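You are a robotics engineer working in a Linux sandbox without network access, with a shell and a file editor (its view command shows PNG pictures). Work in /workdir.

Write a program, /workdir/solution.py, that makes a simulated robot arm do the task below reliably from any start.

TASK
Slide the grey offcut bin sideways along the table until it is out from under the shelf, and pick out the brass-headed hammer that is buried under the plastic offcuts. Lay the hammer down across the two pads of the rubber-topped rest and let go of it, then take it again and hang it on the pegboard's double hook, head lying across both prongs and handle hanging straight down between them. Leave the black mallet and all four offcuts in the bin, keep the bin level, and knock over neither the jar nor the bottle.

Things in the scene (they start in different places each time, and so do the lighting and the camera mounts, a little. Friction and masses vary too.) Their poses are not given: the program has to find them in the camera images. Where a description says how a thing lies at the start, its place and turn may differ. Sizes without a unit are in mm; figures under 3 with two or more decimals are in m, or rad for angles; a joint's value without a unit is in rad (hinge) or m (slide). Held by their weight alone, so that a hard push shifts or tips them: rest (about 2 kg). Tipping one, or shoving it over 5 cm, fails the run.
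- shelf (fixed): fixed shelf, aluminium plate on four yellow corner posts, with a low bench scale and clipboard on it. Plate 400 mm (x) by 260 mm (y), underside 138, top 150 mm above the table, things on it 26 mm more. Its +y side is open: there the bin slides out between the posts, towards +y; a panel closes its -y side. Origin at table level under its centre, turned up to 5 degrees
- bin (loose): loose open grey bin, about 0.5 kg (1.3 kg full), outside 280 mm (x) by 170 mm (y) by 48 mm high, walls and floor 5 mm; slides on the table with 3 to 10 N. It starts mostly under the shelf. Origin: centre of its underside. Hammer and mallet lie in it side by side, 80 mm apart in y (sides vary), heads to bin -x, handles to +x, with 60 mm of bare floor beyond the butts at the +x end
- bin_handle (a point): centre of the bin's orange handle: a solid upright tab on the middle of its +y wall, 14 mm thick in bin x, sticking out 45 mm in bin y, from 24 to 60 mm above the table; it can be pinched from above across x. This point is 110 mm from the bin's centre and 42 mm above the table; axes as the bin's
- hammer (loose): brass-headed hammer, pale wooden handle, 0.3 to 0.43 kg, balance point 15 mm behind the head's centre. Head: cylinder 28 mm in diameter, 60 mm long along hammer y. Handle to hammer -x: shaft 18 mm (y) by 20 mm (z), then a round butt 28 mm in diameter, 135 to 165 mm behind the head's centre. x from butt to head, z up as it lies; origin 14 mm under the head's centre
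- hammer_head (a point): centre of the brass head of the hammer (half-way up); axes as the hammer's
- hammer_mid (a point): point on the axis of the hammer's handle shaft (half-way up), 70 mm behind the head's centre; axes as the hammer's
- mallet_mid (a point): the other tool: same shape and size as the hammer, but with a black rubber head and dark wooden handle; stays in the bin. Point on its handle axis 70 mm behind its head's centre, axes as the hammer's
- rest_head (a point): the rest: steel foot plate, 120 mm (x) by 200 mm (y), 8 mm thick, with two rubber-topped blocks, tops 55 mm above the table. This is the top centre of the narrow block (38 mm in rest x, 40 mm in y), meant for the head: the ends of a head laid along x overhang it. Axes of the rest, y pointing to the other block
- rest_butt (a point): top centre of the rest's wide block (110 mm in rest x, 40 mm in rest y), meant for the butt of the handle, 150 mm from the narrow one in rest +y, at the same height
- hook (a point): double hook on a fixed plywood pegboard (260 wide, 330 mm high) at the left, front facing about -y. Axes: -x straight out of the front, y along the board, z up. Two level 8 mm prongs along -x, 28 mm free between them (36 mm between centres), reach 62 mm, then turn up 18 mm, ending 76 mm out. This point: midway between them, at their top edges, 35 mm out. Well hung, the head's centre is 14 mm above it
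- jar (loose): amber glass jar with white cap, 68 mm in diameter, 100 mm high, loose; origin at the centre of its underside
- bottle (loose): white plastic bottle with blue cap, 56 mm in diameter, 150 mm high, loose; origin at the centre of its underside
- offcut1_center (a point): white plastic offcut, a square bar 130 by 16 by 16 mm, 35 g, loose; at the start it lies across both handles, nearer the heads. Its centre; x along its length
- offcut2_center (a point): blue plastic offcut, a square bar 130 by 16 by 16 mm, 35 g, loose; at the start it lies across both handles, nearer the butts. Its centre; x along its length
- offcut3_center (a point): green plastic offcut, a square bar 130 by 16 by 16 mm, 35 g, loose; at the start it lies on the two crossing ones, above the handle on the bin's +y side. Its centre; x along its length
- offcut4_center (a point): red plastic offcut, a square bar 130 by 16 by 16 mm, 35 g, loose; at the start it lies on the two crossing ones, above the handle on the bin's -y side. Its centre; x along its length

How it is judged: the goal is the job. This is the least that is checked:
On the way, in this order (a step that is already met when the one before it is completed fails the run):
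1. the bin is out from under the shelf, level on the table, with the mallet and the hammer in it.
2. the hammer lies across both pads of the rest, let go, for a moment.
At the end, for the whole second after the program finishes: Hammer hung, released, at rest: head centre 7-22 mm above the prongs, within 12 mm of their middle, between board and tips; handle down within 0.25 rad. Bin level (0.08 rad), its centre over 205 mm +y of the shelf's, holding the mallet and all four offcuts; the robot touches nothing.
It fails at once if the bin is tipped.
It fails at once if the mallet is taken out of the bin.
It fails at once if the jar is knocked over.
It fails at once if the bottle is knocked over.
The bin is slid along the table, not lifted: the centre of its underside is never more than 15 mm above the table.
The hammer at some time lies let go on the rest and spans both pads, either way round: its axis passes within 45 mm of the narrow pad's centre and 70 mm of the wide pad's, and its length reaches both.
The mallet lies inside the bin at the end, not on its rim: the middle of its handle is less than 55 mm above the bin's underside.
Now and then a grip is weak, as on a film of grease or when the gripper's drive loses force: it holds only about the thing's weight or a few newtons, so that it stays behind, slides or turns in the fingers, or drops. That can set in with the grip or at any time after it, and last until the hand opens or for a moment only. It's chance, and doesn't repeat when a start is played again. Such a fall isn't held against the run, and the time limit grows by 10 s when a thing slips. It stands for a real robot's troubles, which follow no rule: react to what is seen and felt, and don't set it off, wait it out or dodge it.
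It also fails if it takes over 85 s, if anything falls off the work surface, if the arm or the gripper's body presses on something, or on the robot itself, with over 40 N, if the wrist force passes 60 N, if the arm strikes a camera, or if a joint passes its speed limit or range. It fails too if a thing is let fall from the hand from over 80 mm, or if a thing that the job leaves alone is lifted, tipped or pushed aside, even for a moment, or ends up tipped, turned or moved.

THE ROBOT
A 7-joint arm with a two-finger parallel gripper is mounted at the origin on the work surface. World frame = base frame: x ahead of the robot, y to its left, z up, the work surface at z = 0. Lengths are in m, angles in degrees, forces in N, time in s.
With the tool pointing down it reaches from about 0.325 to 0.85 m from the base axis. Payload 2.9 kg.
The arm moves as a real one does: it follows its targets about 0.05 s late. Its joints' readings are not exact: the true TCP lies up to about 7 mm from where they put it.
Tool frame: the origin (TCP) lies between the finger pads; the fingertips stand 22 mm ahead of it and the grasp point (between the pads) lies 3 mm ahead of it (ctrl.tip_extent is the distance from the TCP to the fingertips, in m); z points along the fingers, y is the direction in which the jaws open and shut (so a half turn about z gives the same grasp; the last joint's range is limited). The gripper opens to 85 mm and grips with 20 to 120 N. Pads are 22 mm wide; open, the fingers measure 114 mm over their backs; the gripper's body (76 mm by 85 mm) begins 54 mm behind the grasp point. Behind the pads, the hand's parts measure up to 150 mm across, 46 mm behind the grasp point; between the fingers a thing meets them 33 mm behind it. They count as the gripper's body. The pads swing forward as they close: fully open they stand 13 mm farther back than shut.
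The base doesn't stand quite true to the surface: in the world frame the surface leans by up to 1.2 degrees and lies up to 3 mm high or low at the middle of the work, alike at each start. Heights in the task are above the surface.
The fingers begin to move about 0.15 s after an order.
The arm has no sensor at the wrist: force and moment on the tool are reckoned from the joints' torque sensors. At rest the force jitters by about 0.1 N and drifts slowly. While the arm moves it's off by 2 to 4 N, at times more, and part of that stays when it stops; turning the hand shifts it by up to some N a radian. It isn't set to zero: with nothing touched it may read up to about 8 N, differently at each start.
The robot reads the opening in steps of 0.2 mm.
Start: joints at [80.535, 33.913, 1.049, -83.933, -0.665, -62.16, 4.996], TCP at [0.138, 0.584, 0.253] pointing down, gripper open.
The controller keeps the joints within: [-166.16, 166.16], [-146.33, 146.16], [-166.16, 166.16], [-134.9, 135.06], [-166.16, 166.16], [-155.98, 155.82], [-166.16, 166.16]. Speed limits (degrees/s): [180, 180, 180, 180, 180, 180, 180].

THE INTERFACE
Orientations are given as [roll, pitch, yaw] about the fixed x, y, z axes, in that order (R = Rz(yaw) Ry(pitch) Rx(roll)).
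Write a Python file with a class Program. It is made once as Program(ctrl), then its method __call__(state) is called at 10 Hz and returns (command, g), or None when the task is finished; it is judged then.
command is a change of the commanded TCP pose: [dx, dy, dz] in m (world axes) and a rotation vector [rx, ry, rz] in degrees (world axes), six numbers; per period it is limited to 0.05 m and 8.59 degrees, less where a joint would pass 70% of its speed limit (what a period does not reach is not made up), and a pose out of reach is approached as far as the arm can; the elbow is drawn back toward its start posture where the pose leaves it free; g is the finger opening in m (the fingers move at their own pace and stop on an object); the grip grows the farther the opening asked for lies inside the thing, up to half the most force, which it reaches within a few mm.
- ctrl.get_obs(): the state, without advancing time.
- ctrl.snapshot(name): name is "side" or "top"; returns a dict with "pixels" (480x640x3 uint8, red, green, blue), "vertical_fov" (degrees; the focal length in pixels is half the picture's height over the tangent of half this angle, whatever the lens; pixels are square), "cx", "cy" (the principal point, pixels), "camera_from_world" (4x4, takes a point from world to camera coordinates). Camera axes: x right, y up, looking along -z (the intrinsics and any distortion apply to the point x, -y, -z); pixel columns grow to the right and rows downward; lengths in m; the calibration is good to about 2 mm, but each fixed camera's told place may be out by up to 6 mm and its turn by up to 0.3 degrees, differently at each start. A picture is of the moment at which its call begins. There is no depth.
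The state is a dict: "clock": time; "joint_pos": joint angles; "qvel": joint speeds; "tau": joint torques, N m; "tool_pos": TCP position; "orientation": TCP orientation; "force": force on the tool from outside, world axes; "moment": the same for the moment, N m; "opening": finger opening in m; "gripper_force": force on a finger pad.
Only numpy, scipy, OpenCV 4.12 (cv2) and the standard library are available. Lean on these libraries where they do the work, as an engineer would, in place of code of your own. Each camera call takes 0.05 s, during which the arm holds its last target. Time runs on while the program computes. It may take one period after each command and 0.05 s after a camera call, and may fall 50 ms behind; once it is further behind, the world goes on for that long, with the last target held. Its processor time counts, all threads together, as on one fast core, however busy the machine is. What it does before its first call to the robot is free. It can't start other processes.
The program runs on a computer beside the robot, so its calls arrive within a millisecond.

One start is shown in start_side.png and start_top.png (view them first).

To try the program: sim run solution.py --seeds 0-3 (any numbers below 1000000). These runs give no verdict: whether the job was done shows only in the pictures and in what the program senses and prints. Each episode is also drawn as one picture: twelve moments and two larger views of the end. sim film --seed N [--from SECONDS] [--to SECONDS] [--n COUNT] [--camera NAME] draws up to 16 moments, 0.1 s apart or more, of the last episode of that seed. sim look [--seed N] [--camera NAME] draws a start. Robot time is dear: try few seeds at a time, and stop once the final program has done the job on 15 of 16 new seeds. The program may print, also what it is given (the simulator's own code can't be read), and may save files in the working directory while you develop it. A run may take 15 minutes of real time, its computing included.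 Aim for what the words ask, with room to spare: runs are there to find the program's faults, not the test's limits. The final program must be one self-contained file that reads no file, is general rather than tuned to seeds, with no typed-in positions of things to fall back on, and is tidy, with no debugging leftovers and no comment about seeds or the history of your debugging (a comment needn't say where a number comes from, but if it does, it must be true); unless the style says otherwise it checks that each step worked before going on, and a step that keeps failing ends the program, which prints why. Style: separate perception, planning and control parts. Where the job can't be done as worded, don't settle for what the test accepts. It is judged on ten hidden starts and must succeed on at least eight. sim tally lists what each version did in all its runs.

View /workdir/start_side.png

View /workdir/start_top.png

```bash
cd /workdir; ls -la; sim --help; sim run --help; sim look --help; sim film --help; nproc; python3 -V; python3 -c "import matplotlib"
```

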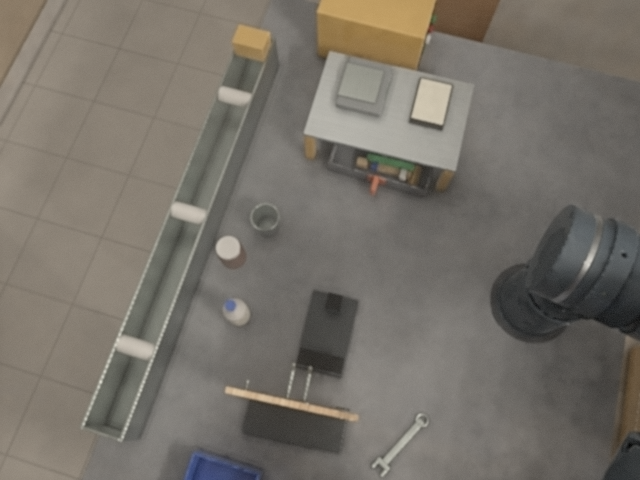

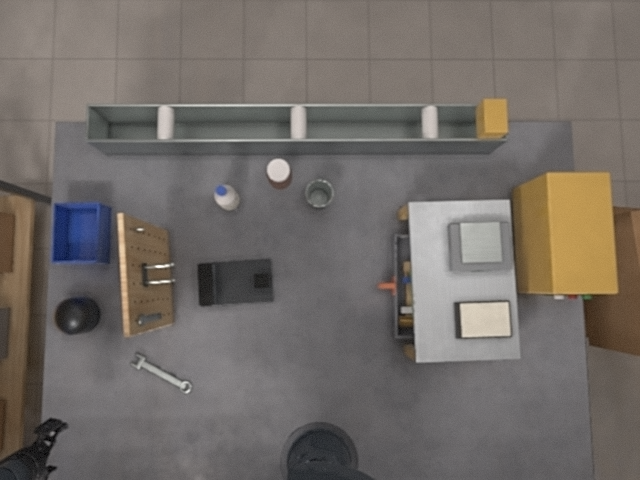

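```text
total 740
drwxr-xr-x  3 agent agent   4096 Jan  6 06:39 .
drwxr-xr-x 23 root  root    4096 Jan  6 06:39 ..
drwxr-xr-x  2 agent agent   4096 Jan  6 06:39 pics
-rw-r--r--  1 agent agent 353579 Jan  1  1970 start_side.png
-rw-r--r--  1 agent agent 388369 Jan  1  1970 start_top.png
usage: sim [-h] {run,look,film,tally} ...

positional arguments:
  {run,look,film,tally}

options:
  -h, --help            show this help message and exit
usage: sim run [-h] [--seeds SEEDS] [--film] program

positional arguments:
  program

options:
  -h, --help     show this help message and exit
  --seeds SEEDS
  --film
usage: sim look [-h] [--seed SEED] [--camera CAMERA]

options:
  -h, --help       show this help message and exit
  --seed SEED
  --camera CAMERA
usage: sim film [-h] [--seed SEED] [--from START] [--to STOP] [--n N]
                [--camera CAMERA]

options:
  -h, --help       show this help message and exit
  --seed SEED
  --from START
  --to STOP
  --n N
  --camera CAMERA
4
Python 3.13.15
Traceback (most recent call last):
  File "<string>", line 1, in <module>
    import matplotlib
ModuleNotFoundError: No module named 'matplotlib'
```

```bash
cd /workdir; mkdir -p data dev; cat > dev/grab.py <<'E'
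import numpy as np, pickle, os, time
class Program:
    def __init__(s, ctrl):
        s.c=ctrl
    def __call__(s, st):
        d={n:[s.c.snapshot(n) for _ in range(3)] for n in('top','side')}
        d['st']=st
        print(st, s.c.tip_extent, [a for a in dir(s.c) if a[0]!='_'])
        for n in('top','side'): print({k:v for k,v in d[n][0].items() if k!='pixels'})
        pickle.dump(d,open('/workdir/data/start_%d.pkl'%time.time_ns(),'wb'))
        return None
E
time sim run dev/grab.py --seeds 0-1; ls data pics; sim tally
```

```text
seed 0: ran (1.6 s)
  peaks (forces smoothed over 0.04 s; joint_speed as a share of its limit): {'wrist_N': 0.65, 'joint_speed': 0.0}
  printed:
    {'clock': 0.0, 'joint_pos': array([ 80.52291875,  34.50122018,   1.14186998, -84.31007874,
            -0.60166216, -62.15919745,   4.99633494]), 'qvel': array([-0.59072611, -0.17370358, -0.50831155,  0.13880387, -0.12297114,
            0.08864865, -0.00156574]), 'tau': array([  1.69210273, -83.61464848,  -6.36662807,  22.38712641,
            -1.34820963,  -0.74904971,  -0.11819226]), 'tool_pos': array([0.13604421, 0.5797347 , 0.24478547]), 'orientation': array([-179.9648114 ,    0.96999628,   76.75814355]), 'force': array([ 1.64508336,  1.83182324, -2.98346038]), 'moment': array([ 0.245679  , -0.41208607, -0.11830921]), 'gripper_force': 0.0, 'opening': 0.08536} 0.022 ['PlanningError', 'get_obs', 'snapshot', 'tip_extent']
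    {'vertical_fov': 54.36939668094323, 'cx': 314.8744216914399, 'cy': 239.55666878868422, 'camera_from_world': array([[-0.00733956, -0.99996952, -0.00266089,  0.00876679],
           [ 0.99370729, -0.00759097,  0.11175065, -0.58815559],
           [-0.11176744, -0.00182394,  0.99373272, -1.22141688],
           [ 0.        ,  0.        ,  0.        ,  1.        ]])}
    {'vertical_fov': 46.64534951669149, 'cx': 322.8476343187161, 'cy': 227.9567138024689, 'camera_from_world': array([[-0.94001937, -0.34111542, -0.00196266,  0.54186941],
           [ 0.32260651, -0.89085426,  0.31984954, -0.22574201],
           [-0.11085406,  0.3000316 ,  0.94746631, -1.42341421],
           [ 0.        ,  0.        ,  0.        ,  1.        ]])}
seed 1: ran (1.6 s)
  peaks (forces smoothed over 0.04 s; joint_speed as a share of its limit): {'wrist_N': 0.65, 'joint_speed': 0.0}
  printed:
    {'clock': 0.0, 'joint_pos': array([ 80.52299946,  34.50129415,   1.14175743, -84.31015908,
            -0.60163936, -62.15898398,   4.99617542]), 'qvel': array([-0.58407378, -0.15680904, -0.42151898,  0.17815873, -0.11726074,
            0.05411786,  0.01146739]), 'tau': array([  1.28647178, -82.63096812,  -6.19915936,  23.85193873,
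            -1.8828563 ,   0.57385141,  -0.10051343]), 'tool_pos': array([0.13604436, 0.57973481, 0.24478439]), 'orientation': array([-179.96484528,    0.96993496,   76.75827991]), 'force': array([-0.09466436, -2.6946216 , -0.79491145]), 'moment': array([-0.12727592,  0.03061912, -0.10274912]), 'gripper_force': 0.0, 'opening': 0.08536} 0.022 ['PlanningError', 'get_obs', 'snapshot', 'tip_extent']
    {'vertical_fov': 54.36939668094323, 'cx': 314.8744216914399, 'cy': 239.55666878868422, 'camera_from_world': array([[-0.02002569, -0.99976918, -0.00778249,  0.031285  ],
           [ 0.99242947, -0.02082087,  0.12103819, -0.584187  ],
           [-0.12117229, -0.00529969,  0.99261734, -1.23864679],
           [ 0.        ,  0.        ,  0.        ,  1.        ]])}
    {'vertical_fov': 46.64534951669149, 'cx': 322.8476343187161, 'cy': 227.9567138024689, 'camera_from_world': array([[-0.95494357, -0.2963663 , -0.01580504,  0.55341518],
           [ 0.27620673, -0.9069474 ,  0.31805071, -0.18839366],
           [-0.10859385,  0.29935503,  0.94794195, -1.44282874],
           [ 0.        ,  0.        ,  0.        ,  1.        ]])}
2 run
data:
start_1799217605517861125.pkl
start_1799217605612358847.pkl

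pics:
version 1, dev/grab.py: 2 runs, on seeds 0-1; peak wrist force 1 N, highest fall 0 mm, largest shift of a thing to be left alone 0 mm
The program as it stands hasn't run.

real	0m4.659s
user	0m0.030s
sys	0m0.004s
```

```bash
cd /workdir; sed -i '/print/d' dev/grab.py; sim run dev/grab.py --seeds 2-15 >/dev/null; i=0; for f in $(ls data/start_1*); do mv $f data/s$i.pkl; i=$((i+1)); done; ls data
cat > dev/m.py <<'E'
import pickle,cv2,numpy as np
for n in('top','side'):
    ims=[pickle.load(open(f'data/s{i}.pkl','rb'))[n][0]['pixels'][...,::-1] for i in range(9)]
    cv2.imwrite(f'pics/m_{n}.png',np.vstack([np.hstack(ims[i:i+3]) for i in(0,3,6)]))
E
python3 dev/m.py; sim look --seed 0; sim look --seed 0 --camera x; ls pics
```

View /workdir/pics/m_top.png

View /workdir/pics/m_side.png

```text
s0.pkl
s1.pkl
s10.pkl
s11.pkl
s12.pkl
s13.pkl
s14.pkl
s15.pkl
s2.pkl
s3.pkl
s4.pkl
s5.pkl
s6.pkl
s7.pkl
s8.pkl
s9.pkl
picture: /workdir/pics/look_1.png
look_1.png
m_side.png
m_top.png
refused: cameras: side, top
```

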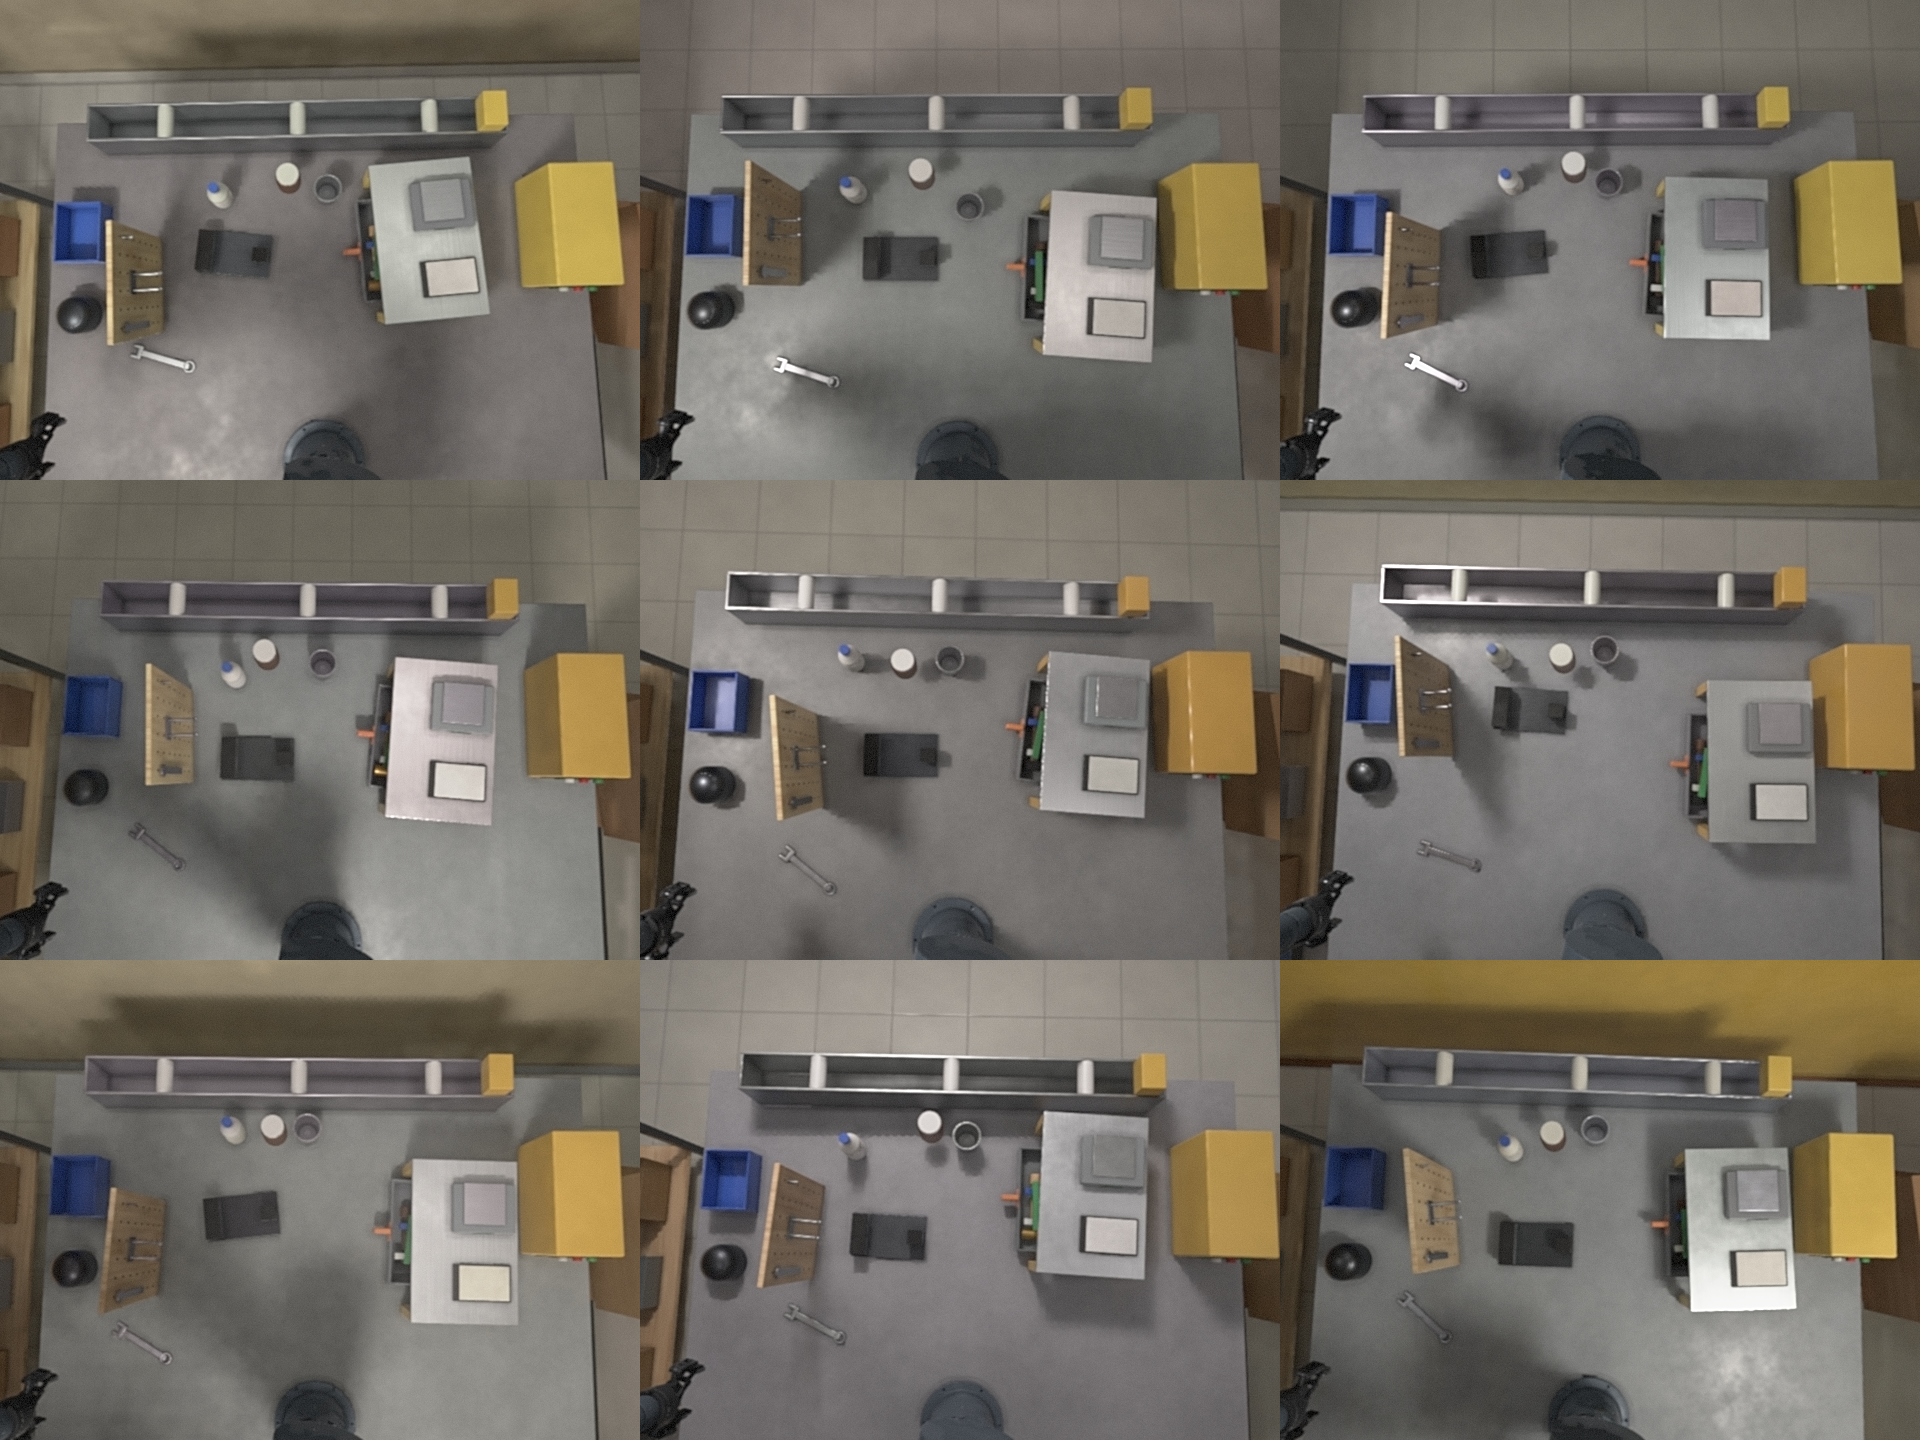

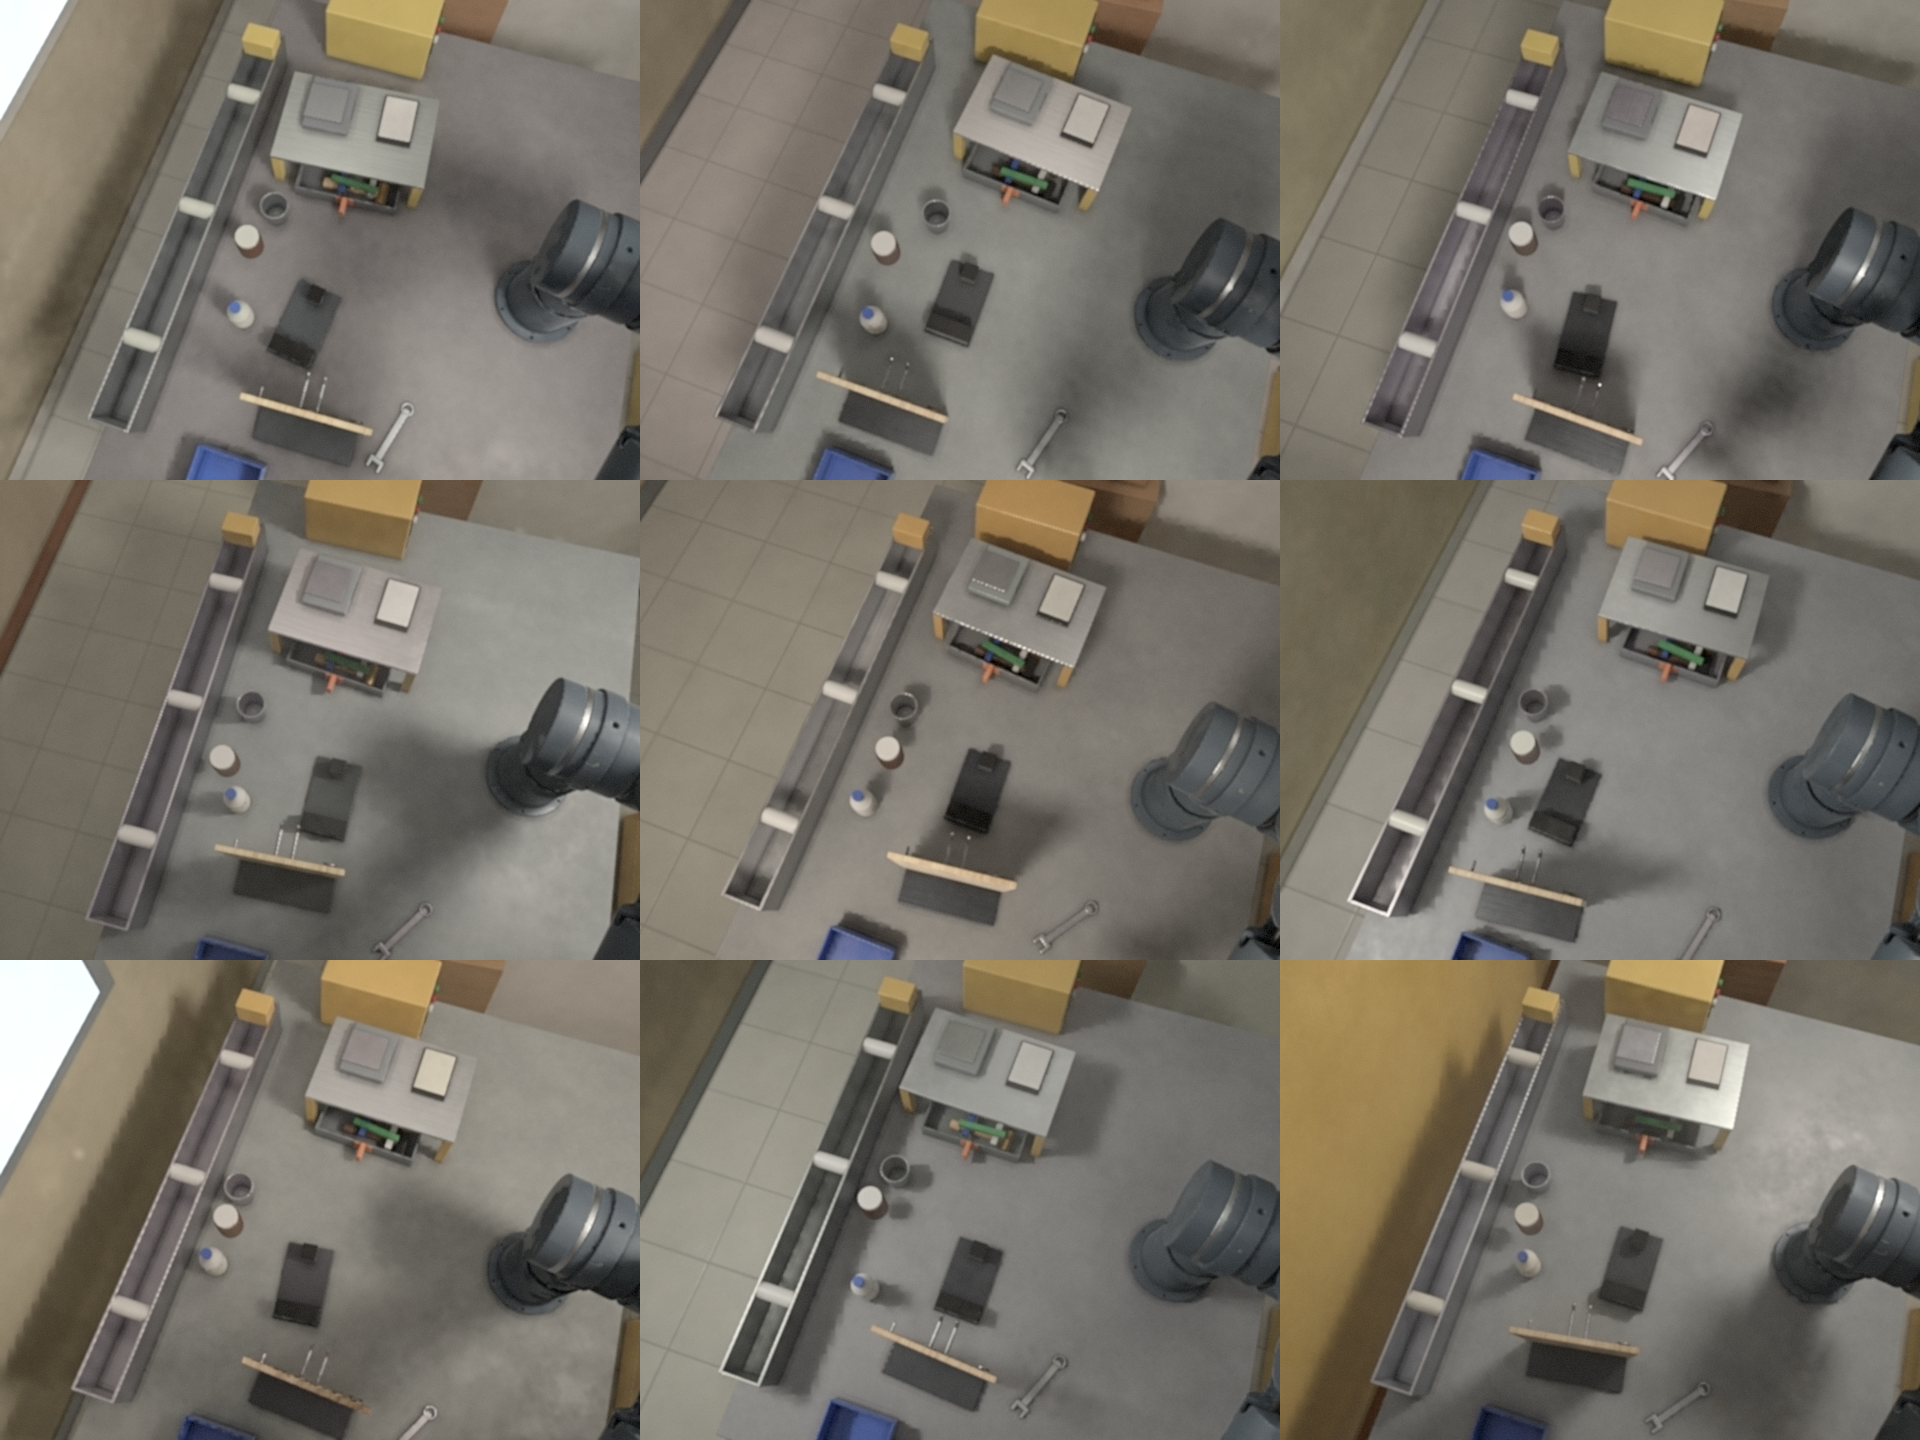

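```bash
cd /workdir; cat > dev/z.py <<'E'
import pickle,cv2,numpy as np
def L(i,n): return np.mean([s['pixels'] for s in pickle.load(open(f'data/s{i}.pkl','rb'))[n]],0).astype('uint8')[...,::-1]
def Z(im,x,y,w,h,k): return cv2.resize(im[y:y+h,x:x+w],None,fx=k,fy=k,interpolation=cv2.INTER_CUBIC)
cv2.imwrite('pics/z1.png',np.vstack([np.hstack([Z(L(0,'top'),95,200,190,160,5),Z(L(0,'side'),220,270,190,200,4)]),np.hstack([Z(L(4,'top'),120,195,190,160,5),Z(L(4,'side'),220,260,190,200,4)])]))
cv2.imwrite('pics/z2.png',np.vstack([np.hstack([Z(L(0,'top'),320,150,180,180,4),Z(L(0,'side'),260,110,190,120,6)]),np.hstack([Z(L(4,'top'),350,160,180,180,4),Z(L(4,'side'),280,100,190,120,6)])]))
E
python3 dev/z.py
```

View /workdir/pics/z1.png

View /workdir/pics/z2.png

View /workdir/pics/look_1.png

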